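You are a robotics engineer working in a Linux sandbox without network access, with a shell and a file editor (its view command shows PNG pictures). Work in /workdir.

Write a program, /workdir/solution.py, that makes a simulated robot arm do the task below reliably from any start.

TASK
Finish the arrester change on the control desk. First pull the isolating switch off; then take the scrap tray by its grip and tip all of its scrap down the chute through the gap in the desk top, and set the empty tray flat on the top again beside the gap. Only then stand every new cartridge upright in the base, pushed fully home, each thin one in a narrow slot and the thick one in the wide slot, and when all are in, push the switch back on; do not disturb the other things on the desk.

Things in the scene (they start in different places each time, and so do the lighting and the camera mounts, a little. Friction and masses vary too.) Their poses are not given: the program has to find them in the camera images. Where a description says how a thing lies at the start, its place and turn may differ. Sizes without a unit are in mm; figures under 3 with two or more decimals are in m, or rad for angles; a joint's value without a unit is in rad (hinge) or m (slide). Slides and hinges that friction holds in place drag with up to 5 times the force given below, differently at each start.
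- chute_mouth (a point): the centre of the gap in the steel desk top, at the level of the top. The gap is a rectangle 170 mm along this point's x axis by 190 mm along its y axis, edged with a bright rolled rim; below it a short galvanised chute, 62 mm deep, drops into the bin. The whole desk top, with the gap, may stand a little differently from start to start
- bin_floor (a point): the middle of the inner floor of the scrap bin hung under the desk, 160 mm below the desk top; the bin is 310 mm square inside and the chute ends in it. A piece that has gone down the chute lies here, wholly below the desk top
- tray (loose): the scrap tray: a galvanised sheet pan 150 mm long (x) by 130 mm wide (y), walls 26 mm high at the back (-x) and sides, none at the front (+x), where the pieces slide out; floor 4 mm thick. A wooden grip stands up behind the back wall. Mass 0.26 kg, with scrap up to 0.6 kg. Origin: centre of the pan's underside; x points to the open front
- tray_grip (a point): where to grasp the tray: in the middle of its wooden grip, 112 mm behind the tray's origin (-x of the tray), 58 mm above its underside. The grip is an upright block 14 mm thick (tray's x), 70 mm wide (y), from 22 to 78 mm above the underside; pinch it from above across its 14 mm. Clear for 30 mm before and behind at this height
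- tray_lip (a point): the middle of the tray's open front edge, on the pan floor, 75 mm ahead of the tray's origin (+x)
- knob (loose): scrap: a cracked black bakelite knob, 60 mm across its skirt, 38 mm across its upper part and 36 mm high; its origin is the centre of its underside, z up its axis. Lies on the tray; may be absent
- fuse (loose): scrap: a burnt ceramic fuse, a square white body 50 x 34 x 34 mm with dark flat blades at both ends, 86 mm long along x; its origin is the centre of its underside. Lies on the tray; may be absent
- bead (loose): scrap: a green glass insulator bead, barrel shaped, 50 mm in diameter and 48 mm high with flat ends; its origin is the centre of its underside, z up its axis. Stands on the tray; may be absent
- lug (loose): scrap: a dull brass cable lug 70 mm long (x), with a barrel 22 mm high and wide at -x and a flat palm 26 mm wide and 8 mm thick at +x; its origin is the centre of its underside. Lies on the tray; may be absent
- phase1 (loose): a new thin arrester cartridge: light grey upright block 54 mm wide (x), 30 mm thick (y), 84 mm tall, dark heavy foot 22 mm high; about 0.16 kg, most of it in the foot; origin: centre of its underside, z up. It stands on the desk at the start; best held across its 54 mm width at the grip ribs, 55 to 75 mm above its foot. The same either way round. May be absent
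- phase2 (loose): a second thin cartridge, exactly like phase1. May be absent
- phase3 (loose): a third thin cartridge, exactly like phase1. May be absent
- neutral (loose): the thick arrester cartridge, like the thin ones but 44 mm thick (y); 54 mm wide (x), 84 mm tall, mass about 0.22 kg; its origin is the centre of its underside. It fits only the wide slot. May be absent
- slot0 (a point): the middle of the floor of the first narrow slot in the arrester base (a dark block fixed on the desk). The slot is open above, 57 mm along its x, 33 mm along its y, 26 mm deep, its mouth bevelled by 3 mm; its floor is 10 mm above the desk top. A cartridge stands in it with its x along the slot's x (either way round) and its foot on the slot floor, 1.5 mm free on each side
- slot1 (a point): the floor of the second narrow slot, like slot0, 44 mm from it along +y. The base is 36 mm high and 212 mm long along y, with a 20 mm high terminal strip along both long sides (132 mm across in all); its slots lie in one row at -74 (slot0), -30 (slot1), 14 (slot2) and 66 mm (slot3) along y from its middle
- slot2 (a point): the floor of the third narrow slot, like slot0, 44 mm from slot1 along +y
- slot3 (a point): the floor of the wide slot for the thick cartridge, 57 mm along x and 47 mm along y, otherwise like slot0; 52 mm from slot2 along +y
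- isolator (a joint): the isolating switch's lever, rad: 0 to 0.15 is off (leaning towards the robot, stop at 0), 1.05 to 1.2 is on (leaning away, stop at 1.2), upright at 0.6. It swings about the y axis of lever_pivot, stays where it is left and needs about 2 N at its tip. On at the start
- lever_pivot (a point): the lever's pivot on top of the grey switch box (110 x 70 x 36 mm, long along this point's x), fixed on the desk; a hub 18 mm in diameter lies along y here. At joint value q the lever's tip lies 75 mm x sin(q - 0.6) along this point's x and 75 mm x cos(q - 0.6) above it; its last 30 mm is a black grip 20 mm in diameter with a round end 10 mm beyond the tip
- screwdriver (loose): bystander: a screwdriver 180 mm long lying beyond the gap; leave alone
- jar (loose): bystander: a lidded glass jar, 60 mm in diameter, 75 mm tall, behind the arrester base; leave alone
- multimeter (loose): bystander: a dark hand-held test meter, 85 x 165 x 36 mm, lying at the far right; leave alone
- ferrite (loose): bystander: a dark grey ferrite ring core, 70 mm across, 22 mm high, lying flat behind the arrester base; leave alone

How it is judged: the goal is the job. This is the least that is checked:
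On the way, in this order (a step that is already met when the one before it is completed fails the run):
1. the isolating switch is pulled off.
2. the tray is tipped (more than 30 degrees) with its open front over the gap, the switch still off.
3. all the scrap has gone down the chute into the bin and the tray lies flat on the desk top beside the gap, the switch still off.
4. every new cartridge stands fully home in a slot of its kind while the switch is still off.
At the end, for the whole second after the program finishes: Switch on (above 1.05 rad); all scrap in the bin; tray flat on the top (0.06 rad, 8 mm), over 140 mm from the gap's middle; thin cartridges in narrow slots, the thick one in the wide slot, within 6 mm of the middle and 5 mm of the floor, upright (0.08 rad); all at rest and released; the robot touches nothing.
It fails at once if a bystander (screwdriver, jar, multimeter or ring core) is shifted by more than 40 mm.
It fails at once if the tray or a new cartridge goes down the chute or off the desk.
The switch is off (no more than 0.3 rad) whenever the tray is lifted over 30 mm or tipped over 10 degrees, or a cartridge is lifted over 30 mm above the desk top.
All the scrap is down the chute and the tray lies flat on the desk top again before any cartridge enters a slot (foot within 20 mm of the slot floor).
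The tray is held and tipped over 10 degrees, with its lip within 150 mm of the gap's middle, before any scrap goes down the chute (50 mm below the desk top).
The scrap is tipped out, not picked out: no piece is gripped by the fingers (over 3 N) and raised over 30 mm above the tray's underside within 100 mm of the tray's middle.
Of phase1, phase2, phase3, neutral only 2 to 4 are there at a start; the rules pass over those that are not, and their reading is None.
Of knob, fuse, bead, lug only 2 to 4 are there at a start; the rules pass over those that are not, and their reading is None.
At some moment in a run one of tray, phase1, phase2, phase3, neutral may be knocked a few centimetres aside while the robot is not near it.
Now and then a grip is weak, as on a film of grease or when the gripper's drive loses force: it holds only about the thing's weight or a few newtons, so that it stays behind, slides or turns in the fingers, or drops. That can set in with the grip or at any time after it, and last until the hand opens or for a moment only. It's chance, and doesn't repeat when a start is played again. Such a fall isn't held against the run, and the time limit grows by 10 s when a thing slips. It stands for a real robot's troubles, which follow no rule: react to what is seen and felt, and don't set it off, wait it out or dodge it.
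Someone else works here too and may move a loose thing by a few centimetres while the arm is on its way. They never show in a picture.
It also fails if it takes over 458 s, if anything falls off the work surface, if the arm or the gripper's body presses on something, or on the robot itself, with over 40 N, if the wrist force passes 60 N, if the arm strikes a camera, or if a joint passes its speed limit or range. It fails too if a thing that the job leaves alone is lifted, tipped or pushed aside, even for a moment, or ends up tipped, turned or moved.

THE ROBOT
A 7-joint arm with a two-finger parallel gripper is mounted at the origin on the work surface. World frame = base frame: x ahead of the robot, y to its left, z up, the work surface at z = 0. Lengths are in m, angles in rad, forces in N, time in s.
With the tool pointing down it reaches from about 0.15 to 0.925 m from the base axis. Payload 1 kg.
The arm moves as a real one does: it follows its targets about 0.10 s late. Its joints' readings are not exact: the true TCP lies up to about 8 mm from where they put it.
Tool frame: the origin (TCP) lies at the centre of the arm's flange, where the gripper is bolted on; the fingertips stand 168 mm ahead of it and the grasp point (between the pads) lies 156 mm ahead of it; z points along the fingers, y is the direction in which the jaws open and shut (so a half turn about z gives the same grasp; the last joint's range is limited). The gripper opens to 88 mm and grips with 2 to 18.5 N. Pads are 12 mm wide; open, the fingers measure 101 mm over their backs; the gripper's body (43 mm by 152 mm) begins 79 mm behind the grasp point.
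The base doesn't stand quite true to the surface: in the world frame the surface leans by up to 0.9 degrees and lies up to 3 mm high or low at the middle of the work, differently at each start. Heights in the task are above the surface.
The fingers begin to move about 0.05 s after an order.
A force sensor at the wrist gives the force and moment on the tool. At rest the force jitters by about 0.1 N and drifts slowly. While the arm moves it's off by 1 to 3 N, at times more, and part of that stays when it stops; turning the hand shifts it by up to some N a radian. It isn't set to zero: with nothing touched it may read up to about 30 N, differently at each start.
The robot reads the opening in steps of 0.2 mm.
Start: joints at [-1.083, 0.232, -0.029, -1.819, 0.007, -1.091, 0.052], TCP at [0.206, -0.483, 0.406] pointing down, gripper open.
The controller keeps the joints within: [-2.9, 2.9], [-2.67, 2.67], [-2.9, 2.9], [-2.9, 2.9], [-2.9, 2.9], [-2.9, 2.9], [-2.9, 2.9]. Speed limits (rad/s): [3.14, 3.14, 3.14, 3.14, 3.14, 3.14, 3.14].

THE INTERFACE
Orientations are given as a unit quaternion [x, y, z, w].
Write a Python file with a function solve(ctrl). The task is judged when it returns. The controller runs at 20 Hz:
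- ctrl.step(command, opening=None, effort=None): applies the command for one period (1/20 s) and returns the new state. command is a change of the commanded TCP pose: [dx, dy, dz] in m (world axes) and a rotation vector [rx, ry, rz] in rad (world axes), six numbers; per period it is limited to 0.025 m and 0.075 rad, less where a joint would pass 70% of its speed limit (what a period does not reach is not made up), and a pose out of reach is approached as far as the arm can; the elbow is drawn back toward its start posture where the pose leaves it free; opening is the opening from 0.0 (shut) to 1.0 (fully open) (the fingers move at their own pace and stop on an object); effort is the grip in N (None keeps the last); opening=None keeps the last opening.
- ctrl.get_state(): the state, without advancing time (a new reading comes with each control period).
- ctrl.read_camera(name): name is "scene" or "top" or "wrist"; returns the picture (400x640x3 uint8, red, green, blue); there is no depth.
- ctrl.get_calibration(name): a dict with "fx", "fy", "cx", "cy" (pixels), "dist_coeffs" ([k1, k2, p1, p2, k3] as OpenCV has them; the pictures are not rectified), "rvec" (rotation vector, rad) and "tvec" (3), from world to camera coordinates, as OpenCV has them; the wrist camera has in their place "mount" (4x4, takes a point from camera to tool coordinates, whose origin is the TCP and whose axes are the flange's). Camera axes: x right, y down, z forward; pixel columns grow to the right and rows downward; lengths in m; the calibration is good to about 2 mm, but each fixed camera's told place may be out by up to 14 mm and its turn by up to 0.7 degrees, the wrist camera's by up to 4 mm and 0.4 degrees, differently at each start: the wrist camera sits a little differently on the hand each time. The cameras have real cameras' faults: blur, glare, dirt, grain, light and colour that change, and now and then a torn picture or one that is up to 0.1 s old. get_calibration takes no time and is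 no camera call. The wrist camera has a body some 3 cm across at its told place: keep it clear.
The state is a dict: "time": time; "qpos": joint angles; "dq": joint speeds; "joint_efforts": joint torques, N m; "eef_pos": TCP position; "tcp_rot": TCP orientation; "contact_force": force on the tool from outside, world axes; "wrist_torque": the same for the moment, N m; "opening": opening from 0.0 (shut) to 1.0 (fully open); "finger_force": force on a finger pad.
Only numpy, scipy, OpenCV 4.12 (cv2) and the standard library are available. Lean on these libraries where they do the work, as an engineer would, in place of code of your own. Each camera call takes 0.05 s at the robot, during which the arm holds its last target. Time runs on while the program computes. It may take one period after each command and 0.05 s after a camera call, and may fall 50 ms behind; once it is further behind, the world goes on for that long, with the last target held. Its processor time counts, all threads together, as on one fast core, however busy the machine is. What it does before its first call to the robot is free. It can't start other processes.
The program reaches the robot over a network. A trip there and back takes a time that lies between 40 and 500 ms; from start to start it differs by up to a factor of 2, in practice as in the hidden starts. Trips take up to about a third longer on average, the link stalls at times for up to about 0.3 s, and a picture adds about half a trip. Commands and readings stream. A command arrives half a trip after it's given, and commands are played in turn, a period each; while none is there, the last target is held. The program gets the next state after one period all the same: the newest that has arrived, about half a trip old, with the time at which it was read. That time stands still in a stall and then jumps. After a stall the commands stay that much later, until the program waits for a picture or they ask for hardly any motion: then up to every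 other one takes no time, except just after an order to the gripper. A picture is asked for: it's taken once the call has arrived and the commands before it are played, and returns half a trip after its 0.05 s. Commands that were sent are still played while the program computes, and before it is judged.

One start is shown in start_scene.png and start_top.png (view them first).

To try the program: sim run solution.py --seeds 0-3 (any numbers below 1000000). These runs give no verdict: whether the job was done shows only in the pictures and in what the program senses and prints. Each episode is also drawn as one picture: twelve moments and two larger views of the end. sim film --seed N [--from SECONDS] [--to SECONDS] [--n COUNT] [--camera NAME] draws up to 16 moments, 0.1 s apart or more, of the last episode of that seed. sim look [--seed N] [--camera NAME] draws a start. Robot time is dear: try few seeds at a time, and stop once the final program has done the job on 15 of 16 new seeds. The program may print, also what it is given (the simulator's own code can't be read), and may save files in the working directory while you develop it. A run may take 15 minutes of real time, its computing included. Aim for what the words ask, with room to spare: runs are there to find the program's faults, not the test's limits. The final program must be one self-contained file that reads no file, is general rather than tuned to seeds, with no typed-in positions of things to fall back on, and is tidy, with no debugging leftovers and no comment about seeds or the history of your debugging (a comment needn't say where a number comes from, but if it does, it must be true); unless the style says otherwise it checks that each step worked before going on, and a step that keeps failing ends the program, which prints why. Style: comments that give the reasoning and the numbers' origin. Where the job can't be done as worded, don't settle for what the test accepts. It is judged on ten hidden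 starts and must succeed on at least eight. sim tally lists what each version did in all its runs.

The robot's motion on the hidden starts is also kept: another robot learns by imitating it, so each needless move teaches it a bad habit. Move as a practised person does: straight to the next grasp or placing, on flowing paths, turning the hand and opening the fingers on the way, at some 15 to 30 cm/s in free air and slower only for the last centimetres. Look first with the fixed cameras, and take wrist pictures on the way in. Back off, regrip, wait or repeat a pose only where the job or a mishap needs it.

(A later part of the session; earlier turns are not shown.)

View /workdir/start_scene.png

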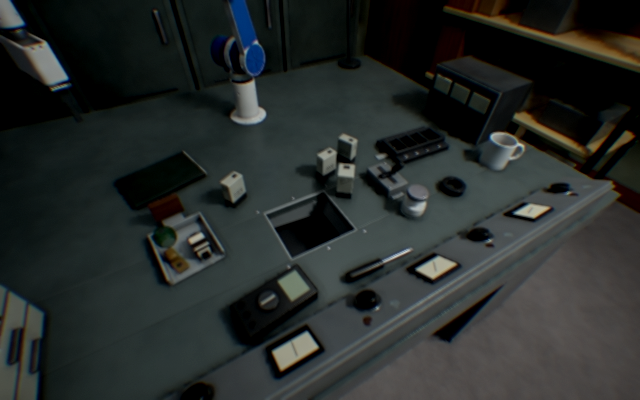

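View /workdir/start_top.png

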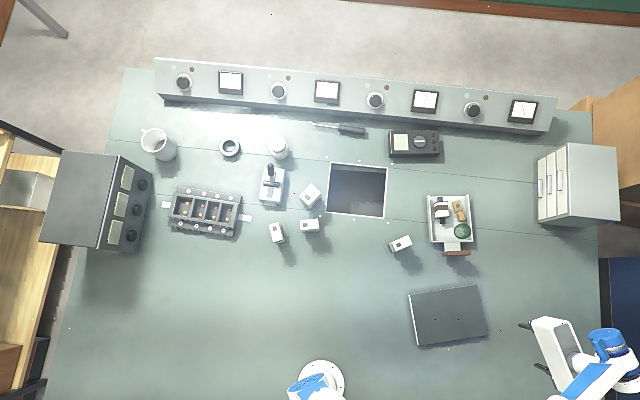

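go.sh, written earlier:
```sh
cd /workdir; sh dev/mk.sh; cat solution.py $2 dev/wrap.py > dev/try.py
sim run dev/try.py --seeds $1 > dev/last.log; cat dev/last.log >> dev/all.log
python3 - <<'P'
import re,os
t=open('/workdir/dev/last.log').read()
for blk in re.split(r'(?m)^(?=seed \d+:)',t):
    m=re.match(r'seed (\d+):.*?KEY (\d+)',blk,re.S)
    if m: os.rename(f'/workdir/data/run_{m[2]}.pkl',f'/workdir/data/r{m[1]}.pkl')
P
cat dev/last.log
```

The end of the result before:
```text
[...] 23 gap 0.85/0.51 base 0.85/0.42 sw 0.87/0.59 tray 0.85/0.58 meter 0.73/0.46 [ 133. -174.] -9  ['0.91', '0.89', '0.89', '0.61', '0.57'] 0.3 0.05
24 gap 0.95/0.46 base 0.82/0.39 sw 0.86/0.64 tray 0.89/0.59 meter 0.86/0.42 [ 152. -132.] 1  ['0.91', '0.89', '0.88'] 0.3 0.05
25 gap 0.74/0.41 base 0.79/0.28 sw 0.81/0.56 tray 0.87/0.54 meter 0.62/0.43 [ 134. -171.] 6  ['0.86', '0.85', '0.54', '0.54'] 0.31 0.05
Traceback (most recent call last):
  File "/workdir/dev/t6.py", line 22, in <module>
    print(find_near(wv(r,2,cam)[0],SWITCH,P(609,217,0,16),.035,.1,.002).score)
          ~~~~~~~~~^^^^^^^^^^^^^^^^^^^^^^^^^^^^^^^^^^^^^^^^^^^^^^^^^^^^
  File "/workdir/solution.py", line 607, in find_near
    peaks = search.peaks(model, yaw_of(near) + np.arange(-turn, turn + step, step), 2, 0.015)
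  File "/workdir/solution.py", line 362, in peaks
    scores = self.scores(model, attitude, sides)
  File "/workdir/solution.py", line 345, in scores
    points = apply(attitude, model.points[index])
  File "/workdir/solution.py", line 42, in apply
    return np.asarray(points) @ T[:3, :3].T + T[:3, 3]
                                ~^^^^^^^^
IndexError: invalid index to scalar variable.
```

```bash
cd /workdir; cat > src/d_arm.py <<'E'

# -------------------------------------------------------------------------------- arm
# The hand's frame sits at the grasp point with z up along the fingers, x towards the wrist
# camera and y across the jaws. A stance is (x, y, z, yaw, pitch, roll) of that frame; its
# yaw is not wrapped, because the last joint cannot turn without end.

PERIOD = 0.05
STROKE = 88 * MM
FIRM = 18.5                           # N, the gripper's full force
FLANGE_TO_HAND = rigid(np.pi * X, 156 * MM * Z)
FREE, NEAR, CONTACT = 0.27, 0.15, 0.032         # m/s: in free air, beside things, on to things
TURN_RADIUS = 0.21                    # a turn counts as a path at this radius: 1.3 rad/s in free air
SMOOTHING = np.hanning(11)[1:-1] / 5  # 0.45 s of smoothing rounds a corner by about a centimetre
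WRIST_LIMIT = 2.7                     # the last joint's 2.9 rad, less the error of wrist_angles


def stance_pose(stance):
    T = np.eye(4)
    T[:3, :3] = Rotation.from_euler("ZYX", stance[3:]).as_matrix()
    T[:3, 3] = stance[:3]
    return T


def stance_of(T, near_yaw):
    yaw, pitch, roll = Rotation.from_matrix(T[:3, :3]).as_euler("ZYX")
    return np.r_[T[:3, 3], near_yaw + wrap(yaw - near_yaw), pitch, roll]


def upright(point, yaw):
    return np.r_[point, yaw, 0, 0]


def raised(stance, height):
    return stance + np.r_[0, 0, height, 0, 0, 0]


def wrist_angles(stance):
    """Roughly the last two joints' angles: the wrist's bend and the hand's turn. In the joint
    readings over the desk the forearm points outwards, 0.1 rad to the left and 0.65 rad down."""
    outwards = np.arctan2(stance[1], stance[0]) + 0.1
    forearm = stance_pose(stance)[:3, :3].T @ (np.cos(outwards), np.sin(outwards), -np.tan(0.65))
    level_turn = outwards - stance[3]
    return (np.arctan2(np.hypot(*forearm[:2]), -forearm[2]),
            level_turn + wrap(np.arctan2(forearm[1], forearm[0]) - level_turn))


def reachable(stance):
    """A straight wrist is singular, so it is kept bent."""
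    bend, turn = wrist_angles(stance)
    return bend > 0.35 and abs(turn) < WRIST_LIMIT


def reachable_yaws(point, yaw, period=np.pi):
    """The yaws of the upright hand that give the same grasp."""
    return [y for y in wrap(yaw, period) + period * np.arange(-2, 3) if reachable(upright(point, y))]


def finger_blocks(opening):
    return [block(0, side * (opening / MM + thick) / 2, z0, z1, wide, thick + 1)
            for side in (-1, 1) for z0, z1, wide, thick in ((-13, 32, 14, 7), (32, 79, 18, 15))]


BODY_BOX, CAMERA_BOX = block(0, 0, 79, 156, 43, 152), block(79, 11, 119, 153, 34, 34)


class Arm:
    """Streams smooth paths to the robot and takes pictures."""

    def __init__(self, ctrl):
        self.ctrl = ctrl
        self.calibration = {name: ctrl.get_calibration(name) for name in ("top", "wrist")}
        self.top_camera = inv(rigid(self.calibration["top"]["rvec"], self.calibration["top"]["tvec"]))
        self.wrist_camera = inv(FLANGE_TO_HAND) @ self.calibration["wrist"]["mount"]
        self.state = ctrl.get_state()
        self.stance = stance_of(self.hand, 0.0)     # as commanded
        self.order = {}               # the gripper order to go out with the next command

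    @property
    def hand(self):
        """The hand's pose as last reported."""
        return rigid(Rotation.from_quat(self.state["tcp_rot"]).as_rotvec(), self.state["eef_pos"]) @ FLANGE_TO_HAND

    @property
    def opening(self):
        return self.state["opening"] * STROKE

    @property
    def force(self):
        return np.array(self.state["contact_force"])

    def send(self, stance):
        old, new = (stance_pose(s) @ inv(FLANGE_TO_HAND) for s in (self.stance, stance))
        turn = Rotation.from_matrix(new[:3, :3] @ old[:3, :3].T).as_rotvec()
        self.state = self.ctrl.step(np.r_[new[:3, 3] - old[:3, 3], turn], **self.order)
        self.stance, self.order = stance, {}

    def hold(self, periods):
        for _ in range(periods):
            self.send(self.stance)

    def jaws(self, opening, effort=FIRM):
        self.order = {"opening": min(1.0, opening / STROKE), "effort": effort}

    def follow(self, path, alarm=None):
        """Runs through (stance, speed) waypoints without stopping; a third entry sets the jaws'
        opening on getting there. Brakes and returns False as soon as `alarm()` is true."""
        stances = np.array([self.stance] + [w[0] for w in path])
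        legs = np.diff(stances, axis=0)
        lengths = np.maximum(np.linalg.norm(legs[:, :3], axis=1), TURN_RADIUS * np.linalg.norm(legs[:, 3:], axis=1))
        times = np.r_[0, np.cumsum(lengths / [w[1] for w in path] + 1e-6)]
        window = len(SMOOTHING)
        ticks = np.arange(2 - window, np.ceil(times[-1] / PERIOD) + window) * PERIOD
        smooth = np.column_stack([np.convolve(np.interp(ticks, times, column), SMOOTHING, "valid") for column in stances.T])
        orders = {int(t / PERIOD) + window // 2: w[2] for t, w in zip(times[1:], path) if len(w) > 2}
        for tick, stance in enumerate(smooth):
            if tick in orders:
                self.jaws(orders[tick])
            pace = stance - self.stance
            self.send(stance)
            if alarm and alarm():
                for share in (0.6, 0.3, 0.1):
                    self.send(self.stance + share * pace)
                return False
        return True

    def catch_up(self):
        """The controller drops motion that its joints cannot make. Call with the arm at rest and free."""
        actual = stance_of(self.hand, self.stance[3])
        if np.any(np.abs(actual - self.stance) > (0.004,) * 3 + (0.02,) * 3):
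            log("CATCH UP", np.round(actual - self.stance, 3))
            self.stance = actual

    def picture(self, name):
        picture = self.ctrl.read_camera(name)
        self.state = self.ctrl.get_state()
        return picture

    def look(self, settle=3):
        """A wrist picture. The arm trails by 0.1 s and a picture may be 0.1 s old, hence the settling."""
        self.hold(settle)
        picture = cv2.medianBlur(self.picture("wrist"), 3)          # removes stuck pixels
        view = View(picture, self.calibration["wrist"], self.hand @ self.wrist_camera)
        view.blocked = [(self.hand, b) for b in finger_blocks(self.opening)]
        return view

    def look_from_top(self):
        view = View(self.picture("top"), self.calibration["top"], self.top_camera)
        # Boxes round the hand and the forearm. Shoulder height, upper arm and hand length were fitted to the readings.
        swing, lean = self.state["qpos"][:2]
        elbow = 0.23 * Z + 0.52 * (np.sin(lean) * apply(pose(yaw=swing), X) + np.cos(lean) * Z)
        forearm = apply(self.hand, 0.275 * Z) - elbow
        view.blocked = [(self.hand, block(0, 0, -12, 156, 60, 160)), (self.hand, CAMERA_BOX),
                        (self.hand, block(0, 0, 156, 340, 170, 170)),
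                        (pointing(forearm, elbow), block(0, 0, 0, 460, 130, 130)), (pose(*elbow), block(0, 0, -90, 90, 200, 260))]
        return view

    def calibrate_wrist_camera(self):
        """The camera may sit 4 mm off its told place; where it sees the open fingers tells how."""
        view, hand = self.look(0), self.hand
        view.blocked = []
        shifts = np.arange(-4, 5) * 1.5 * MM
        starts = sorted((hand @ pose(x, y) for x in shifts for y in shifts), key=lambda T: view.score(FINGERS, T, 2.5))
        match = best_of([refine(view, FINGERS, T, np.array([1, 1, 4, 3, 3, 3]) * MM, (5, 3, 2)) for T in starts[-3:]])
        log("fingers", round(match.score, 2), show(inv(match.pose) @ hand))
        if match.score > 0.72:
            self.wrist_camera = inv(match.pose) @ view.camera

E
python3 - <<'E'
p='/workdir/src/a_head.py'; t=open(p).read()
t=t.replace('''def apply(T''','''def pointing(direction, origin):
    """A pose whose z axis lies along the direction."""
    return rigid(Rotation.align_vectors([direction], [Z])[0].as_rotvec(), origin)


def apply(T''').replace('''why."""

''','''why."""


class Mishap(Exception):
    """Something went wrong that trying again can put right."""

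''',1)
open(p,'w').write(t)
p='/workdir/src/b_models.py'; t=open(p).read()
t=t.replace('''class Model:''','''def corners_of(box):
    return np.array(list(itertools.product(*box.T)))


class Model:''')
open(p,'w').write(t)
E
cat > src/e_desk.py <<'E'

# ------------------------------------------------------------------- what is on the desk

GAP_BOX = block(0, 0, 0, 0, 170, 190)
BASE_BOX = block(0, 0, 0, 36, 132, 212)
PAN_BOX, GRIP_BOX = block(0, 0, 0, 26, 150, 130), block(-112, 0, 0, 78, 14, 70)
SWITCH_BOX, LEVER_BOX = block(0, 0, 0, 36, 110, 70), block(0, 0, 0, 115, 106, 20)
METER_BOX = block(0, 0, 0, 36, 85, 165)
KNOCK = 0.09                          # about the furthest a knock moves a thing


class Bulk:
    """What a box covers of the desk and how high it reaches; `doubt` widens it."""

    def __init__(self, T, box, doubt=0.0):
        corners = apply(T, corners_of(box))
        middle, size, turn = cv2.minAreaRect((corners[:, :2] / MM).astype(np.float32))
        self.to_local = inv(pose(*np.multiply(middle, MM), 0, np.radians(turn)))
        self.half, self.top, self.doubt = np.multiply(size, MM / 2), corners[:, 2].max(), doubt

    def distance(self, points):
        """Seen from above."""
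        return np.linalg.norm(np.maximum(np.abs(apply(self.to_local, points)[..., :2]) - self.half, 0), axis=-1)


class Cartridge:
    def __init__(self, thickness, where):
        self.thickness, self.pose = thickness, where
        self.slot = None              # the slot it has been seated in
        self.doubt = 0.0              # how far it may have moved since it was last seen
        self.handled = False          # once it has been gripped it is certainly real

    @property
    def box(self):
        return block(0, 0, 0, 84, 54, self.thickness)

    @property
    def middle(self):
        return apply(self.pose, HEIGHT / 2 * Z)

    @property
    def standing(self):
        return lean_of(self.pose) < 0.12


def shows_window(view, T):
    """Shadows and corners of other things can mimic a cartridge's outline, but not its light top with a dark window."""
    window = [(12.8 + x, y, 84) for x in (-2, 2) for y in (-2, 2)]
    plain = [(x, y, 84) for x in (-18, -10, -2) for y in (-7, 0, 7)]
    pixels = view.project(apply(T, np.array(window + plain) * MM)).astype(np.float32)
    tones = cv2.remap(view.channels[GREY], pixels[None], None, cv2.INTER_LINEAR)[0]
    return np.percentile(tones[4:], 25) - tones[:4].mean() > 0.3


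def find_fallen(view, thickness, near, radius, cell, others):
    """Looks for a cartridge in any attitude, on the desk or propped on something up to 36 mm high."""
    model = FALLEN_CARTRIDGE[thickness]
    tips = [0 * X] + [sign * angle * axis for axis in (X, Y) for angle in (0.45, 1.0, np.pi / 2) for sign in (-1, 1)]
    search = Search(view, near[:2] - radius, near[:2] + radius, cell, near[2], reach=0.06)
    peaks = []
    for tip in tips:
        centred = rigid(tip) @ pose(z=-HEIGHT / 2)
        lowest = apply(centred, corners_of(block(0, 0, 0, 84, 54, thickness)))[:, 2].min()
        for lift in (0.0, 0.016, 0.034):
            attitudes = [pose(z=lift - lowest) @ turn @ centred for turn in turns(0, 2 * np.pi - 0.26, 0.27)]
            peaks += search.peaks(model, attitudes, 3, 0.02, sides=True)

    def unknown(match):
        return all(np.linalg.norm(apply(match.pose, HEIGHT / 2 * Z) - c.middle) > 0.027 for c in others)

    peaks = sorted(filter(unknown, peaks), key=lambda p: -p.score)[:25]
    matches = [refine(view, model, p.pose, ANYHOW, (8, 6, 4, 2)) for p in peaks]
    return best_of([Match(None, 0.0), *filter(unknown, matches)])


class Desk:
    """The poses of the things, kept up to date from the pictures."""

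    def __init__(self, view):
        search = Search(view, (0.3, -0.55), (0.82, 0.55), 0.004)    # the desk within easy reach
        found = []
        for name, model, attitudes in (("gap", GAP, turns(-0.08, 0.08, 0.04)), ("base", BASE, turns(-0.48, 0.48, 0.06)),
                                       ("switch", SWITCH, turns(-0.6, 0.6, 0.1)), ("tray", TRAY, turns(0, 2 * np.pi, 0.09))):
            match = best_of([refine(view, model, p.pose, FLAT, (2, 1.5)) for p in search.peaks(model, attitudes, 2, 0.05)])
            log(name, round(match.score, 2), show(match.pose))
            if match.score < 0.58:
                raise Mishap(f"the top camera does not show the {name}")
            found.append(match.pose)
        self.gap, self.base, self.switch, self.tray = found
        # The meter, to the far right of the gap, is the one bystander that the tray passes over.
        search = Search(view, self.gap[:2, 3] + (0.05, -0.35), self.gap[:2, 3] + (0.25, -0.05), 0.004, reach=0.1)
        self.meter = search.peaks(METER, turns(-0.6, 0.6, 0.07))[0].pose
        self.strays = []              # (pose, box) of scrap that has fallen on the desk
        self.cartridges = []
        self.update_from_top(view, sure=0.62)
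        if len(self.cartridges) < 2:
            raise Mishap("the top camera shows fewer than two cartridges")

    @property
    def height(self):
        return self.gap[2, 3]

    @property
    def loose(self):
        return [c for c in self.cartridges if c.slot is None]

    def shift(self, by):
        for T in [self.gap, self.base, self.switch, self.tray, self.meter] + [c.pose for c in self.cartridges]:
            T[:3, 3] += by

    def slot_pose(self, slot):
        return self.base @ pose(0, SLOT_Y[slot] * MM, SLOT_FLOOR)

    def free_slots(self, thickness):
        taken = {c.slot for c in self.cartridges}
        return [s for s in range(4) if s not in taken and (s == WIDE_SLOT) == (thickness == THICK)]

    def obstacles(self, without=None):
        """`without` is the thing in the hand: a cartridge or TRAY."""
        boxes = [(self.base, BASE_BOX), (self.switch, SWITCH_BOX), (self.switch, LEVER_BOX), (self.meter, METER_BOX)]
        if without is not TRAY:
            boxes += [(self.tray, PAN_BOX), (self.tray, GRIP_BOX)]
        return ([Bulk(*b) for b in boxes + self.strays]
                + [Bulk(c.pose, c.box, c.doubt) for c in self.cartridges if c is not without])

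    def standing_cartridges(self, view, search):
        """(thickness, match) of each cartridge that stands on the desk, best first."""
        taken = [Bulk(self.base, BASE_BOX), Bulk(self.switch, SWITCH_BOX), Bulk(self.tray, PAN_BOX), Bulk(self.gap, GAP_BOX)]
        hits = [(thickness, peak) for thickness, model in CARTRIDGE.items()
                for peak in search.peaks(model, turns(0, 2 * np.pi - 0.2, 0.21), 12, 0.02)
                if peak.score > 0.45 and min(b.distance(peak.pose[:3, 3]) for b in taken) > 0.004
                and shows_window(view, peak.pose)]
        found = []
        for thickness, peak in sorted(hits, key=lambda hit: -hit[1].score):
            if all(apart(peak.pose, other.pose) > 0.027 for _, other in found):
                found.append((thickness, peak))
        return found

    def update_from_top(self, view, held=None, sure=0.75):
        """The bystanders beyond the gap are left out: the meter's display looks much like a cartridge."""
        search = Search(view, (0.24, -0.5), (self.gap[0, 3] + 0.08, 0.55), 0.003, self.height, reach=0.04)
        hits = [(thickness, peak) for thickness, peak in self.standing_cartridges(view, search)
                if peak.score > 0.8 or not view.hidden(apply(peak.pose, [HEIGHT * Z]))[0]]
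        log("top:", *[f"[{t} {m.score:.2f} {np.round(m.pose[:2, 3] * 1e3)}]" for t, m in hits])
        self.merge([hit for hit in hits if not held or apart(hit[1].pose, held.pose) > 0.027],
                   [c for c in self.loose if c is not held], sure)

    def update_from_wrist(self, view, around):
        search = Search(view, around[:2] - 0.11, around[:2] + 0.11, 0.002, self.height, reach=0.04)
        hits = [(thickness, refine(view, CARTRIDGE[thickness], peak.pose, STANDING))
                for thickness, peak in self.standing_cartridges(view, search)]
        log("wrist:", *[f"[{t} {m.score:.2f} {show(m.pose)}]" for t, m in hits])
        self.merge(hits, self.loose, 0.72)

    def merge(self, hits, known, sure):
        """Pairs sightings with known cartridges, nearest first. A faint sighting can only
        confirm a place; one scoring `sure` can also be a knocked or an overlooked cartridge."""
        hits, known = dict(enumerate(hits)), dict(enumerate(known))
        for distance, i, j in sorted((apart(m.pose, c.pose), i, j) for i, (_, m) in hits.items() for j, c in known.items()):
            if i in hits and j in known:
                (thickness, match), cartridge = hits[i], known[j]
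                if thickness == cartridge.thickness:
                    same = match.score > (0.5 if distance < 0.015 and not cartridge.handled else sure) and distance < 0.15
                else:
                    same = match.score > sure and distance < 0.015 and not cartridge.handled
                if same:
                    cartridge.thickness, cartridge.pose, cartridge.doubt = thickness, match.pose, 0.0
                    del hits[i], known[j]
        for cartridge in known.values():
            cartridge.doubt = KNOCK
        for thickness, match in hits.values():
            if match.score > sure and sum(c.thickness == thickness for c in self.loose) < len(self.free_slots(thickness)):
                self.cartridges.append(Cartridge(thickness, match.pose))

E
cat > src/f_paths.py <<'E'

# ------------------------------------------------------------------------------ paths

def underside(box, pitch=0.03):
    """Points across the bottom of a box, closer together than any obstacle is wide."""
    xs, ys = (np.linspace(a, b, int(np.ceil((b - a) / pitch)) + 1) for a, b in box.T[:2])
    return np.array([(x, y, box[0, 2]) for x in xs for y in ys])


HAND_OUTLINE = np.vstack([underside(BODY_BOX), corners_of(BODY_BOX), corners_of(CAMERA_BOX)])
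OPEN_HAND = np.vstack([underside(block(0, 0, -12, 0, 12, 101)), HAND_OUTLINE])
TRAY_UNDERSIDE = np.vstack([underside(PAN_BOX), underside(block(-97, 0, 0, 0, 44, 70))])


def room_for_hand(desk, hand, opening, without):
    """The hand's least clearance from the desk and the things on it."""
    fingers = [underside(b, 0.007) for b in finger_blocks(opening)]
    points = apply(hand, np.vstack([*fingers, HAND_OUTLINE]))
    return min(points[:, 2].min() - desk.height,
               *(np.maximum(b.distance(points), points[:, 2] - b.top).min() for b in desk.obstacles(without)))


def clear_heights(desk, stances, body, without, headroom):
    """For each stance, how high the hand must be for the points `body` to clear everything."""
    offsets = np.einsum("sij,pj->spi", Rotation.from_euler("ZYX", stances[:, 3:]).as_matrix(), body)
    points = stances[:, None, :3] + offsets
    tops = np.full(points.shape[:2], desk.height)
    for bulk in desk.obstacles(without):
        tops = np.where(bulk.distance(points) < 0.018 + bulk.doubt, np.maximum(tops, bulk.top), tops)
    return (tops - offsets[..., 2]).max(1) + headroom


def arch(heights):
    """The lowest outline without dips that stays above all the heights."""
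    at = np.arange(len(heights))
    hull = cv2.convexHull(np.c_[np.r_[at, 0, at[-1]], np.r_[heights, -1, -1]].astype(np.float32), returnPoints=False)
    corners = np.union1d(hull[hull < len(at)], at[[0, -1]])
    return np.interp(at, corners, heights[corners])


def line(start, goal, bulge=0.0, pivot=(0, 0, 0)):
    """Stances that take the hand's point `pivot` straight from start to goal, or swing it `bulge` towards the robot."""
    share = np.linspace(0, 1, 25)[:, None]
    stances = start + share * (goal - start)
    offsets = Rotation.from_euler("ZYX", stances[:, 3:]).apply(np.array(pivot, float))
    stances[:, :3] += offsets[0] + share * (offsets[-1] - offsets[0]) - offsets
    middle = (start[:2] + goal[:2]) / 2
    stances[:, :2] -= 4 * share * (1 - share) * bulge * middle / np.linalg.norm(middle)
    return stances


def line_past_gap(desk, start, goal):
    """The straightest way along which a thing that slips would not fall down the chute."""
    gap = Bulk(desk.gap, GAP_BOX)
    for bulge in np.arange(0, 0.2, 0.025):
        stances = line(start, goal, bulge)
        room = gap.distance(stances[:, :3])
        if room.min() > min(0.06, room[0] - 0.003, room[-1] - 0.003):
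            break
    return stances


def route(desk, stances, body=OPEN_HAND, without=None, rise=0.0, speed=FREE, headroom=0.022):
    """A path that rises straight up, arches over what is in the way and comes down on the last stance."""
    heights = clear_heights(desk, stances, body, without, headroom)
    heights[[0, -1]] = np.maximum(heights[[0, -1]], stances[[0, -1], 2] + (rise, 0))
    arched = stances.copy()
    arched[:, 2] = arch(heights)
    upwards = min(speed, 0.18)
    return [(arched[0], upwards)] + [(s, speed) for s in arched[1:]] + [(stances[-1], upwards)]

E
cat > src/g_job.py <<'E'

# -------------------------------------------------------------------------------- job

def retry(step, tries, what):
    """Runs a step until it gets through without a mishap."""
    for _ in range(tries):
        try:
            return step()
        except Mishap as mishap:
            print(f"{what}: {mishap}")
    raise Failure(f"{what} failed {tries} times")


class Work:
    """What the parts of the job share."""

    def __init__(self, arm, desk):
        self.arm, self.desk = arm, desk

    def fly(self, goal, opening, rise=0.03):
        """Takes the empty hand to the goal, setting the jaws once it is clear, and looks."""
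        if np.abs(goal - self.arm.stance).max() > 0.004:
            hop = np.linalg.norm((goal - self.arm.stance)[:2]) < 0.06 and self.arm.stance[2] > goal[2] - 0.01
            first, *rest = route(self.desk, line(self.arm.stance, goal), rise=0.0 if hop else rise)
            self.arm.follow([first + (opening,), *rest])
        else:
            self.arm.jaws(opening)
        view = self.arm.look()
        self.arm.catch_up()
        return view

    def stand_aside(self):
        """Draws the arm back to the robot's right, out of the top camera's way, and looks from there."""
        goal = upright(apply(pose(yaw=-1.1), (0.42, 0, 0.24)), -1.1)
        self.arm.follow(route(self.desk, line(self.arm.stance, goal), rise=0.06))
        self.arm.hold(3)
        return self.arm.look_from_top()

    def close(self):
        """The fingers take about as long to close as a picture takes, so the top camera is consulted meanwhile."""
        self.arm.jaws(0)
        self.arm.hold(2)
        return self.arm.look_from_top()

    def holds(self, width):
        return abs(self.arm.opening - width) < 0.004

    def weak(self, effort=FIRM):
        return self.arm.state["finger_force"] < 0.75 * effort

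    def grip_alarm(self, width):
        """Allows 0.25 s for the readings to catch up with the closing fingers."""
        start = self.arm.state["time"] + 0.25
        return lambda: self.arm.state["time"] > start and (self.weak() or not self.holds(width))

    def press_alarm(self, limit):
        """A push that lasts: a short one may be the thing sliding into place."""
        rest, pushes = self.arm.force[2], []

        def alarm():
            pushes.append(self.arm.force[2] - rest)
            return pushes[-1] > 2 * limit or min(pushes[-3:]) > limit

        return alarm


NARROW = 0.05                         # opening for the lever and the tray's grip


class SwitchWork(Work):
    def __init__(self, arm, desk):
        super().__init__(arm, desk)
        self.angle = LEVER_ON
        self.registered = False       # whether the top camera has been tied to the arm yet

    def lever_angle(self, view):
        """Where on its arc the lever's round end is seen."""
        switch = self.desk.switch

        def ball(angle):
            centre = apply(switch, lever_tip(angle))
            return pointing(view.camera[:3, 3] - centre, centre)

        likely = sorted(np.arange(LEVER_OFF - 0.04, LEVER_ON + 0.06, 0.04), key=lambda a: view.score(BALL, ball(a), 4))
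        match = best_of([refine(view, BALL, ball(a), np.array([0, 0, 0, 4, 4, 2]) * MM, (5, 2)) for a in likely[-3:]])
        angles = np.arange(LEVER_OFF - 0.15, LEVER_ON + 0.15, 0.005)
        misses = np.linalg.norm(view.project(apply(switch, [lever_tip(a) for a in angles]))
                                - view.project(match.pose[None, :3, 3]), axis=1)
        log("lever", round(angles[misses.argmin()], 3), round(match.score, 2), round(misses.min(), 1))
        if match.score < 0.45 or misses.min() > 10:
            raise Mishap("the lever is not to be seen")
        return np.clip(angles[misses.argmin()], LEVER_OFF, LEVER_ON)

    def at_lever(self, angle):
        switch = self.desk.switch
        yaw = min(reachable_yaws(switch[:3, 3], yaw_of(switch)), key=lambda y: abs(y - self.arm.stance[3]))
        return upright(apply(switch, lever_tip(angle)) + MM * Z, yaw)

    def throw(self, goal):
        """Pinches the lever's round end, which can swivel between the pads, and follows its arc."""
        arm, desk = self.arm, self.desk
        view = self.fly(raised(self.at_lever(self.angle), 0.05), NARROW, 0.03 if self.registered else 0.0)
        match = find_near(view, SWITCH, desk.switch, 0.035, 0.1, 0.002)
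        log("switch", round(match.score, 2), show(match.pose), np.round((match.pose - desk.switch)[:3, 3] * 1e3, 1))
        if match.score < 0.5:
            raise Mishap("the switch box is not to be seen")
        if not self.registered:
            # The top camera's error, up to 25 mm, is much the same all over the desk.
            error = match.pose[:3, 3] - desk.switch[:3, 3]
            desk.shift(error)
            arm.top_camera[:3, 3] += error
            self.registered = True
        desk.switch = match.pose
        self.angle = self.lever_angle(view)
        if abs(self.angle - goal) < 0.1:
            return
        beyond = goal + 0.08 * np.sign(goal - self.angle)           # 6 mm more, as the arm gives way under the drag
        arc = [self.at_lever(a) for a in np.linspace(self.angle, beyond, 14)]
        arm.follow([(raised(arc[0], 0.025), NEAR), (arc[0], NEAR)])
        arm.jaws(0)
        arm.hold(5)
        arm.follow([(s, 0.1) for s in arc[1:-1]] + [(arc[-1], 0.05)])
        arm.hold(2)
        arm.jaws(NARROW)
        self.angle = goal
        self.angle = self.lever_angle(arm.look(4))
        if abs(self.angle - goal) > 0.1:                            # the task allows 0.15 rad
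            raise Mishap("the lever stopped short")


GRIP_THICKNESS = 14 * MM
TRAY_GRASP_HEIGHT = 48 * MM           # deep, so that the whole 40 mm pad bears the tray's moment
TRAY_LIFT = 0.03                      # low, so that a tray that slips does not spill
TIP_ANGLE = np.radians(52)            # steep enough for friction up to 1.25


class TrayWork(Work):
    def __init__(self, arm, desk):
        super().__init__(arm, desk)
        self.grasp = None             # the hand's pose in the tray's frame
        self.poured = False
        self.dropped = False

    def plan(self):
        """Chooses the grasp; returns the tray's heading over the gap and the hand's yaws at the grasp and there.
        Pouring to the left keeps the tray off the cartridges and is preferred; pouring away
        from the robot serves where the last joint cannot turn that far."""
        desk = self.desk
        options = []
        for heading, side, penalty in ((np.pi / 2, -1, 0.0), (0.0, -1, 2.0), (0.0, 1, 2.0)):
            end = yaw_of(desk.gap) + heading + side * np.pi / 2
            for yaw in reachable_yaws(apply(desk.tray, GRIP_X * X), yaw_of(desk.tray) + side * np.pi / 2, 2 * np.pi):
                options.append((abs(yaw - end) + 0.3 * abs(yaw - self.arm.stance[3]) + penalty, side, heading, yaw, end))
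        _, side, heading, yaw, end = min(options)
        self.grasp = pose(GRIP_X, 0, TRAY_GRASP_HEIGHT, side * np.pi / 2)
        return heading, yaw, end

    def locate(self, view, radius, turn):
        """A tray that has slipped may rest on something or hang in the gap."""
        tray = self.desk.tray
        match = find_near(view, TRAY, pose(*tray[:2, 3], self.desk.height, yaw_of(tray)), radius, turn, 0.004)
        if self.dropped and match.score < 0.75:
            search = Search(view, tray[:2, 3] - radius, tray[:2, 3] + radius, 0.004, self.desk.height, 0.15)
            yaws = turns(yaw_of(tray) - min(turn, 0.6), yaw_of(tray) + min(turn, 0.6), 0.08)
            peaks = [search.peaks(TRAY, [pose(z=z) @ yaw @ rigid((roll, pitch, 0)) for yaw in yaws])[0]
                     for pitch, roll, z in [(p, 0, z) for p in (-0.5, -0.25, 0.25, 0.5, 0.8) for z in (-0.02, 0.01, 0.04)]
                     + [(0, r, 0.065 * abs(r)) for r in (-0.6, -0.3, 0.3, 0.6)]]
            peaks.sort(key=lambda p: -p.score)
            match = best_of([refine(view, TRAY, p.pose, ANYHOW, (10, 8, 4, 2)) for p in [match] + peaks[:6]])
        log("tray", round(match.score, 2), show(match.pose), np.round((match.pose - tray)[:3, 3] * 1e3, 1))
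        return match

    def take(self):
        arm, desk = self.arm, self.desk
        heading, yaw, end = self.plan()
        hover = stance_of(desk.tray @ self.grasp @ pose(z=0.07), yaw)
        match = self.locate(self.fly(hover, NARROW), KNOCK, 0.7)
        if match.score < 0.55:
            match = self.locate(self.stand_aside(), 0.2, np.pi)
            if match.score > 0.55:
                desk.tray = match.pose
            raise Mishap("the tray is not where it was")
        desk.tray = match.pose
        at = stance_of(desk.tray @ self.grasp, yaw)
        if np.linalg.norm((stance_of(desk.tray @ self.grasp @ pose(z=0.07), yaw) - hover)[:2]) > 0.06 or not reachable(at):
            raise Mishap("the tray has been moved")
        above = [stance_of(desk.tray @ self.grasp @ pose(z=z), yaw) for z in (0.058, 0.01)]
        if not arm.follow([(above[0], NEAR), (above[1], NEAR), (at, 0.07)], self.press_alarm(10)):
            raise Mishap("the fingers met something on the way down")
        desk.update_from_top(self.close())
        return heading, end

    def carry(self, path):
        if self.arm.follow(path, self.grip_alarm(GRIP_THICKNESS)):
            return
        arm, desk = self.arm, self.desk
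        self.dropped = True
        tray = arm.hand @ inv(self.grasp)
        desk.tray = pose(*tray[:2, 3], desk.height, yaw_of(tray))
        log("TRAY ALARM", show(tray), round(arm.opening * 1e3, 1), arm.state["finger_force"])
        if arm.opening > GRIP_THICKNESS - 0.004:                    # still between the fingers
            arm.follow(self.way_down(urgent=True), self.press_alarm(8))
        arm.jaws(NARROW)
        arm.hold(5)
        raise Mishap("the grip on the tray gave way")

    def pour(self, heading, end):
        """The lip goes 40 mm past the near rim, leaving 130 mm for the pieces to fall in, and stays low."""
        arm, desk = self.arm, self.desk
        lip = desk.gap @ pose(yaw=heading) @ pose(0.04 - GAP_SIZE[int(heading > 0)] / 2, 0, 0.02)
        tipped = np.array([stance_of(lip @ rigid(tilt * Y) @ pose(-LIP_X) @ self.grasp, end)
                           for tilt in np.linspace(0, TIP_ANGLE, 14)])
        body = apply(inv(self.grasp), TRAY_UNDERSIDE)
        tipped[:, 2] = np.maximum(tipped[:, 2], clear_heights(desk, tipped, body, TRAY, 0.018))
        # The first 12 degrees, too few for anything to slide, blend with the end of the carry.
        stances = np.vstack([line(arm.stance, tipped[0], pivot=inv(self.grasp)[:3, 3]), tipped[1:4]])
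        self.carry(route(desk, stances, body, TRAY, TRAY_LIFT, 0.18, 0.018) + [(s, 0.1) for s in tipped[4:]])
        view = arm.look(4)
        self.poured = True

    def way_down(self, urgent=False):
        """The path to the nearest clear place for the tray beside the gap; in urgency, to any clear place."""
        arm, desk = self.arm, self.desk
        now = stance_pose(arm.stance) @ inv(self.grasp)
        # The strip to the right of the gap, level with its near half, is free of the desk's other things.
        spots = [apply(desk.gap, (x, y, 0))[:2] for x in np.arange(-0.15, -0.04, 0.02) for y in np.arange(-0.42, -0.2, 0.02)]
        bulks = desk.obstacles(TRAY) + [Bulk(desk.gap, GAP_BOX)]

        def cost(T):
            points = apply(T, TRAY_UNDERSIDE)
            room = min(b.distance(points).min() - b.doubt / 3 for b in bulks)
            return apart(T, now) + 20 * max(0, (0.008 if urgent else 0.045) - room)

        desk.tray = min((pose(*spot, desk.tray[2, 3], yaw_of(now)) for spot in spots + [now[:2, 3]] * urgent), key=cost)
        down = stance_of(desk.tray @ self.grasp, arm.stance[3])
        landing = [(raised(down, 0.006), NEAR), (raised(down, -0.002), CONTACT)]
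        if apart(desk.tray, now) < 0.005:
            return landing
        stances = line(arm.stance, raised(down, 0.03), pivot=inv(self.grasp)[:3, 3])
        return route(desk, stances, apply(inv(self.grasp), TRAY_UNDERSIDE), TRAY, speed=0.24) + landing

    def lies_beside_gap(self, match):
        log("down", round(match.score, 2), show(match.pose))
        return match.score > 0.45 and lean_of(match.pose) < 0.05 and apart(match.pose, self.desk.gap) > 0.17

    def empty(self):
        arm, desk = self.arm, self.desk
        heading, end = self.take()
        if not self.poured:
            self.pour(heading, end)
        else:
            self.carry([(raised(arm.stance, TRAY_LIFT), NEAR)])
        self.carry(self.way_down())
        arm.hold(1)
        arm.jaws(NARROW)
        match = refine(arm.look(), TRAY, desk.tray, np.array([0.012, 0.012, 0.01, 0.003, 0.003, 0.003]), (10, 5, 2))
        if not self.lies_beside_gap(match):
            self.dropped = True
            raise Mishap("the tray does not lie flat beside the gap")


RIB_HEIGHT = 63 * MM                  # where the cartridges are held
SEATING_EFFORT = 14                   # N; a jammed cartridge then slides in the fingers well short of the wrist's 60 N
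# Where to aim, in mm from the slot's middle, at each try. Under load the arm drifts outwards:
# a foot that lands on the rim nearer the robot slides in, one on the far rim jams.
AIMS = ((-1.3, -1.0), (-1.3, -1.0), (-2.3, -2.0), (0.0, 0.0), (-2.3, 0.2), (0.2, -2.0))


class CartridgeWork(Work):
    def slot_for(self, cartridge):
        """The free slot furthest to the left, so that later cartridges need not pass over this one."""
        return self.desk.free_slots(cartridge.thickness)[-1]

    def yaw_at_slot(self, cartridge, yaw):
        """(cost, yaw): little turning from `yaw`, and the camera rather over the middle of the base."""
        slot = self.slot_for(cartridge)
        return min((abs(end - yaw) + 15 * np.sin(end) * SLOT_Y[slot] * MM, end)
                   for end in reachable_yaws(self.desk.slot_pose(slot)[:3, 3], yaw_of(self.desk.base) + np.pi / 2))

    def hover(self, cartridge):
        """Above the cartridge with the fingertips 26 mm clear of its top, or higher for a wider view."""
        middle = cartridge.middle
        if cartridge.handled or not cartridge.standing:
            return upright(np.r_[middle[:2], self.desk.height + 0.165], np.clip(self.arm.stance[3], -1.5, 1.5))
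        yaw = min(reachable_yaws(middle, yaw_of(cartridge.pose) + np.pi / 2),
                  key=lambda y: abs(y - self.arm.stance[3]) + self.yaw_at_slot(cartridge, y)[0])
        return upright(middle + 0.08 * Z, yaw)

    def rib_grasp(self, cartridge):
        """(stance, opening) for the grasp across the width, or None if a neighbour is in the fingers' way."""
        if not cartridge.standing:
            return None
        yaw = min(reachable_yaws(cartridge.middle, yaw_of(cartridge.pose) + np.pi / 2),
                  key=lambda y: 2 * abs(y - self.arm.stance[3]) + self.yaw_at_slot(cartridge, y)[0])
        for aside, opening in itertools.product((0, 0.006, -0.006), (0.074, 0.066, 0.061)):
            stance = upright(apply(cartridge.pose, (0, aside, RIB_HEIGHT)), yaw)
            if room_for_hand(self.desk, stance_pose(stance), opening, cartridge) > 0.002:
                return stance, opening
        return None

    def next_cartridge(self):
        """The nearest, but one that has fallen first and one that is hemmed in last."""
        return min(self.desk.loose, key=lambda c: np.linalg.norm(c.middle[:2] - self.arm.stance[:2])
                   + (-1 if c.handled else self.rib_grasp(c) is None))

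    def seat_next(self):
        cartridge = self.next_cartridge()
        self.find(cartridge)
        if cartridge.slot is not None or cartridge not in self.desk.cartridges:
            return
        grasp = self.rib_grasp(cartridge)
        if grasp is None:
            self.stand_clear(cartridge)
            raise Mishap("a cartridge had to be stood up in the clear first")
        held = self.pick(cartridge, *grasp)
        self.insert(cartridge, self.bring_to_slot(cartridge, held))

    def find(self, cartridge):
        """Hovers over the cartridge and measures it."""
        desk = self.desk
        view = self.fly(self.hover(cartridge), STROKE, 0.04)
        view.blocked += [(c.pose, c.box) for c in desk.cartridges if c.slot is not None]
        desk.update_from_wrist(view, cartridge.middle)
        if cartridge.doubt and not self.find_anyhow(view, cartridge, 0.11, 0.003, 0.62):
            view = self.stand_aside()
            desk.update_from_top(view)
            if cartridge.doubt and not self.find_anyhow(view, cartridge, 0.2, 0.003, 0.55):
                if cartridge.handled:
                    raise Mishap("a cartridge that slipped is not to be seen")
                desk.cartridges.remove(cartridge)                   # neither camera bears out the first sighting
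                return
            raise Mishap("a cartridge is not where it was")
        for slot in desk.free_slots(cartridge.thickness):
            if self.is_home(cartridge.pose, slot):                  # it fell straight in
                cartridge.slot = slot
        if np.linalg.norm(cartridge.middle[:2] - self.arm.stance[:2]) > 0.09:
            raise Mishap("a cartridge has been moved")

    def find_anyhow(self, view, cartridge, radius, cell, least):
        others = [c for c in self.desk.cartridges if c is not cartridge]
        match = find_fallen(view, cartridge.thickness, np.r_[cartridge.middle[:2], self.desk.height], radius, cell, others)
        log("anyhow", round(match.score, 2), show(match.pose) if match.score else "")
        if match.score > least:
            cartridge.pose, cartridge.doubt = match.pose, 0.0
        return match.score > least

    def is_home(self, T, slot):
        off = inv(self.desk.slot_pose(slot)) @ T
        return np.linalg.norm(off[:2, 3]) < 0.005 and off[2, 3] < 0.004 and lean_of(off) < 0.06

    def pick(self, cartridge, stance, opening):
        """Comes in along the fingers and grips; returns the cartridge's pose in the hand."""
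        arm = self.arm
        hand = stance_pose(stance)
        before = stance_of(hand @ pose(z=0.05), stance[3])
        near = np.linalg.norm((before - arm.stance)[:2]) < 0.02 and np.abs(before - arm.stance)[3:].max() < 0.2
        path = [(before, NEAR)] if near else route(self.desk, line(arm.stance, before), without=cartridge, speed=0.2, headroom=0.01)
        arm.jaws(opening)
        if not arm.follow(path + [(stance, NEAR)], self.press_alarm(10)):
            arm.follow([(before, NEAR)])
            raise Mishap("the fingers met something on the way down")
        self.desk.update_from_top(self.close(), cartridge)
        cartridge.handled = True
        return inv(hand) @ cartridge.pose

    def in_hand(self, view, cartridge, held):
        """The cartridge's pose in the hand. Flat pads leave it free only to slide and to swing."""
        hand, model = self.arm.hand, CARTRIDGE[cartridge.thickness]
        match = refine(view, model, hand @ held, np.array([0.012, 0.004, 0.005, 0.002, 0.002, 0.003]))
        if match.score < 0.72:
            starts = [hand @ rigid(swing * Y) @ pose(x, 0, z) @ pose(0, held[1, 3], -RIB_HEIGHT, yaw_of(held))
                      for swing in np.arange(-6, 7) * 0.1 for x in np.arange(-3, 4) * 0.003 for z in np.arange(-7, 8) * 0.004]
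            starts.sort(key=lambda T: view.score(model, T, 4))
            other = best_of([refine(view, model, T, np.array([0.08, 0.004, 0.005, 0.002, 0.004, 0.005])) for T in starts[-8:]])
            log("shifted?", round(match.score, 2), round(other.score, 2), show(inv(hand) @ other.pose))
            if other.score > match.score + 0.1:
                match = other
        log("held", round(match.score, 2), show(inv(hand) @ match.pose), round(self.arm.opening * 1e3, 1))
        cartridge.pose = match.pose
        return inv(hand) @ match.pose

    def check_still_held(self, cartridge, width=WIDTH):
        if not self.holds(width):
            # The readings are late and the hand was moving, so this is only where to start looking.
            cartridge.pose = pose(*self.arm.hand[:2, 3], self.desk.height)
            cartridge.doubt = KNOCK
            self.arm.jaws(STROKE)
            raise Mishap("a cartridge slipped out of the fingers")

    def bring_to_slot(self, cartridge, held):
        """Stops with the foot 22 mm above the base, where one picture shows both the foot and the slot."""
        arm, desk = self.arm, self.desk
        while True:
            goal = upright(desk.slot_pose(self.slot_for(cartridge))[:3, 3] + (0.048 - held[2, 3]) * Z,
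                           self.yaw_at_slot(cartridge, arm.stance[3])[1])
            rise = max(0.0, 0.04 - (cartridge.pose[2, 3] - desk.height), 0.04 * (Bulk(desk.base, BASE_BOX).distance(cartridge.middle) == 0))
            path = route(desk, line_past_gap(desk, arm.stance, goal), apply(held, underside(cartridge.box)), cartridge, rise)
            if arm.follow(path, self.grip_alarm(WIDTH)):
                return held
            log("CARTRIDGE ALARM", show(arm.hand), round(arm.opening * 1e3, 1), arm.state["finger_force"])
            self.check_still_held(cartridge)
            view = arm.look(2)
            self.check_still_held(cartridge)
            held = self.in_hand(view, cartridge, held)
            if self.weak():
                self.put_down(cartridge, held)
                raise Mishap("the grip on a cartridge went weak")

    def insert(self, cartridge, held):
        arm, desk = self.arm, self.desk
        slot = self.slot_for(cartridge)
        for aim in AIMS:
            view = arm.look()
            self.check_still_held(cartridge)
            arm.catch_up()
            held = self.in_hand(view, cartridge, held)
            view.blocked += [(c.pose, c.box + np.outer((-1, 1), (MM, MM, MM))) for c in desk.cartridges]
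            match = find_near(view, BASE, desk.base, 0.02, 0.04, 0.002, np.array([0.006, 0.006, 0.03, 0.01, 0.01, 0.004]))
            log("base", round(match.score, 2), show(match.pose), np.round((match.pose - desk.base)[:3, 3] * 1e3, 1))
            if match.score < 0.45:
                continue
            desk.base = match.pose
            half_turns = round((yaw_of(cartridge.pose) - yaw_of(desk.base)) / np.pi)
            home = desk.slot_pose(slot) @ pose(*np.multiply(aim, MM), 0, half_turns * np.pi)
            at = stance_of(home @ inv(held), arm.stance[3])
            # Slow across the rim, 26 mm up, until the late force readings have had their say; then 2 mm past the floor.
            arm.jaws(0, SEATING_EFFORT)
            pressed = self.press_alarm(10)
            rest = arm.force
            arm.follow([(raised(at, 0.037), 0.08), (raised(at, 0.03), 0.06), (raised(at, 0.015), CONTACT),
                        (raised(at, 0.004), 0.055), (raised(at, -0.002), CONTACT)], pressed)
            view = arm.look(1)
            self.check_still_held(cartridge)
            view.blocked += [(desk.base, b) for b in BASE.blocks] + [(c.pose, c.box) for c in desk.cartridges if c.slot is not None]
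            match = refine(view, CARTRIDGE[cartridge.thickness], arm.hand @ held, np.array([0.01, 0.004, 0.005, 0.002, 0.002, 0.003]))
            log("seated", round(match.score, 2), show(inv(desk.slot_pose(slot)) @ match.pose), np.round(arm.force - rest, 1), np.round(np.degrees(at[4:]), 1))
            if match.score > 0.5 and self.is_home(match.pose, slot):
                cartridge.pose, cartridge.slot = desk.slot_pose(slot), slot
                arm.jaws(0.074)
                arm.hold(2)
                return
            print("seating: the cartridge caught on the slot's rim")
            arm.jaws(0)
            arm.follow([(raised(at, 0.052), 0.1)])
        raise Failure("a cartridge does not go into its slot")

    def clear_spots(self, cartridge):
        """Places on the robot's side of the gap with room all round, nearest first."""
        desk = self.desk
        spots = np.array([apply(desk.gap, (x, y, 0)) for x in np.arange(-0.28, -0.15, 0.03) for y in np.arange(-0.06, 0.4, 0.03)])
        room = np.min([b.distance(spots) for b in desk.obstacles(cartridge) + [Bulk(desk.gap, GAP_BOX)]], axis=0)
        return spots[np.argsort(np.linalg.norm(spots - cartridge.middle, axis=1) + 10 * np.maximum(0, 0.07 - room))]

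    def put_down(self, cartridge, held):
        """Stands the held cartridge on the desk, straight below if there is room, and lets go."""
        arm, desk = self.arm, self.desk
        below = pose(*cartridge.pose[:2, 3], desk.height, yaw_of(cartridge.pose))
        edge = apply(below, underside(cartridge.box, 0.01))
        if cartridge.standing and min(b.distance(edge).min() for b in desk.obstacles(cartridge) + [Bulk(desk.gap, GAP_BOX)]) > 0.002:
            down = stance_of(below @ inv(held), arm.stance[3])
            self.land(cartridge, held, [], down if down[2] < arm.stance[2] else arm.stance)
        else:
            plan = self.landing(cartridge, held, arm.stance)
            if plan is None:
                raise Failure("there is no room to put a cartridge down")
            self.land(cartridge, held, self.way_to(cartridge, held, plan[1]), plan[1])

    def landing(self, cartridge, held, start):
        """(cost, stance) for standing the cartridge, held like this, in the clear; None if that is out of reach."""
        width = abs(held[1, 0]) * WIDTH + abs(held[1, 1]) * cartridge.thickness * MM
        for spot in self.clear_spots(cartridge)[:12]:
            stances = [stance_of(pose(*spot, yaw) @ inv(held), start[3]) for yaw in np.arange(12) * np.pi / 6]
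            for down in sorted(stances, key=lambda s: np.linalg.norm((s - start)[3:])):
                if (all(map(reachable, line(start, down)[::4]))
                        and room_for_hand(self.desk, stance_pose(down), width + 0.02, cartridge) > 0.012):
                    return np.linalg.norm((down - start)[3:]), down
        return None

    def way_to(self, cartridge, held, down):
        body = np.vstack([apply(held, corners_of(cartridge.box)), HAND_OUTLINE])
        return route(self.desk, line_past_gap(self.desk, self.arm.stance, raised(down, 0.03)), body, cartridge, 0.02, 0.15)

    def land(self, cartridge, held, path, down):
        arm = self.arm
        width = arm.opening
        if arm.stance[2] > down[2] + 0.008 or path:
            path = path + [(raised(down, 0.008), 0.1)]
        arm.follow(path + [(down, CONTACT)], lambda: not self.holds(width))
        self.check_still_held(cartridge, width)
        cartridge.pose = stance_pose(down) @ held
        arm.hold(2)
        arm.jaws(width + 0.02)
        arm.hold(5)
        arm.follow([(stance_of(stance_pose(down) @ pose(z=0.06), down[3]), NEAR)])

    def stand_clear(self, cartridge):
        """Takes a fallen or hemmed-in cartridge any way it can be had and stands it in the clear.
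        The hand shares the righting turn between the grasp and the release."""
        arm, desk = self.arm, self.desk
        options = []
        for quarter, slant, height in itertools.product(range(4), np.arange(-7, 8) * 0.16, (0.066, 0.052)):
            width = cartridge.thickness * MM if quarter % 2 == 0 else WIDTH
            hand = cartridge.pose @ pose(z=height, yaw=quarter * np.pi / 2) @ rigid(slant * Y)
            hand[2, 3] = max(hand[2, 3], desk.height + 0.02)        # keeps the fingertips off the desk
            stance = stance_of(hand, np.arctan2(hand[1, 3], hand[0, 3]))
            if lean_of(hand) < 0.9 and reachable(stance):
                for opening in (width + 0.02, width + 0.011):
                    if room_for_hand(desk, hand, opening, cartridge) > 0.002:
                        options.append((lean_of(hand) ** 2 + slant ** 2 + 0.1 * abs(stance[3] - arm.stance[3]) - 10 * (opening - width), stance, opening, width))
                        break
        for _, stance, opening, width in sorted(options, key=lambda o: o[0]):
            plan = self.landing(cartridge, inv(stance_pose(stance)) @ cartridge.pose, stance)
            if plan:
                log("stand clear", np.round(stance, 2), np.round(plan[1], 2), opening)
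                held = self.pick(cartridge, stance, opening)
                arm.follow([(raised(stance_of(stance_pose(stance) @ pose(z=0.02), stance[3]), 0.015), 0.08)])
                self.check_still_held(cartridge, width)
                self.land(cartridge, held, self.way_to(cartridge, held, plan[1]), plan[1])
                return
        raise Mishap("the fingers cannot get at a cartridge")


def do_job(ctrl):
    arm = Arm(ctrl)
    desk = retry(lambda: Desk(arm.look_from_top()), 4, "survey")
    arm.calibrate_wrist_camera()
    switch, tray, cartridges = SwitchWork(arm, desk), TrayWork(arm, desk), CartridgeWork(arm, desk)
    retry(lambda: switch.throw(LEVER_OFF), 5, "switching off")
    retry(tray.empty, 7, "emptying the tray")
    while desk.loose:
        retry(cartridges.seat_next, 8, "seating")
    retry(lambda: switch.throw(LEVER_ON), 5, "switching on")
    arm.follow([(raised(arm.stance, 0.05), NEAR)])


def solve(ctrl):
    try:
        do_job(ctrl)
        print("Done.")
    except Failure as failure:
        print("Stopped:", failure)
E
python3 - <<'E'
p='/workdir/src/b_models.py'; t=open(p).read(); print(t[t.index('GAP_SIZE'):])
E
time sh dev/go.sh 0,4,5,6
```

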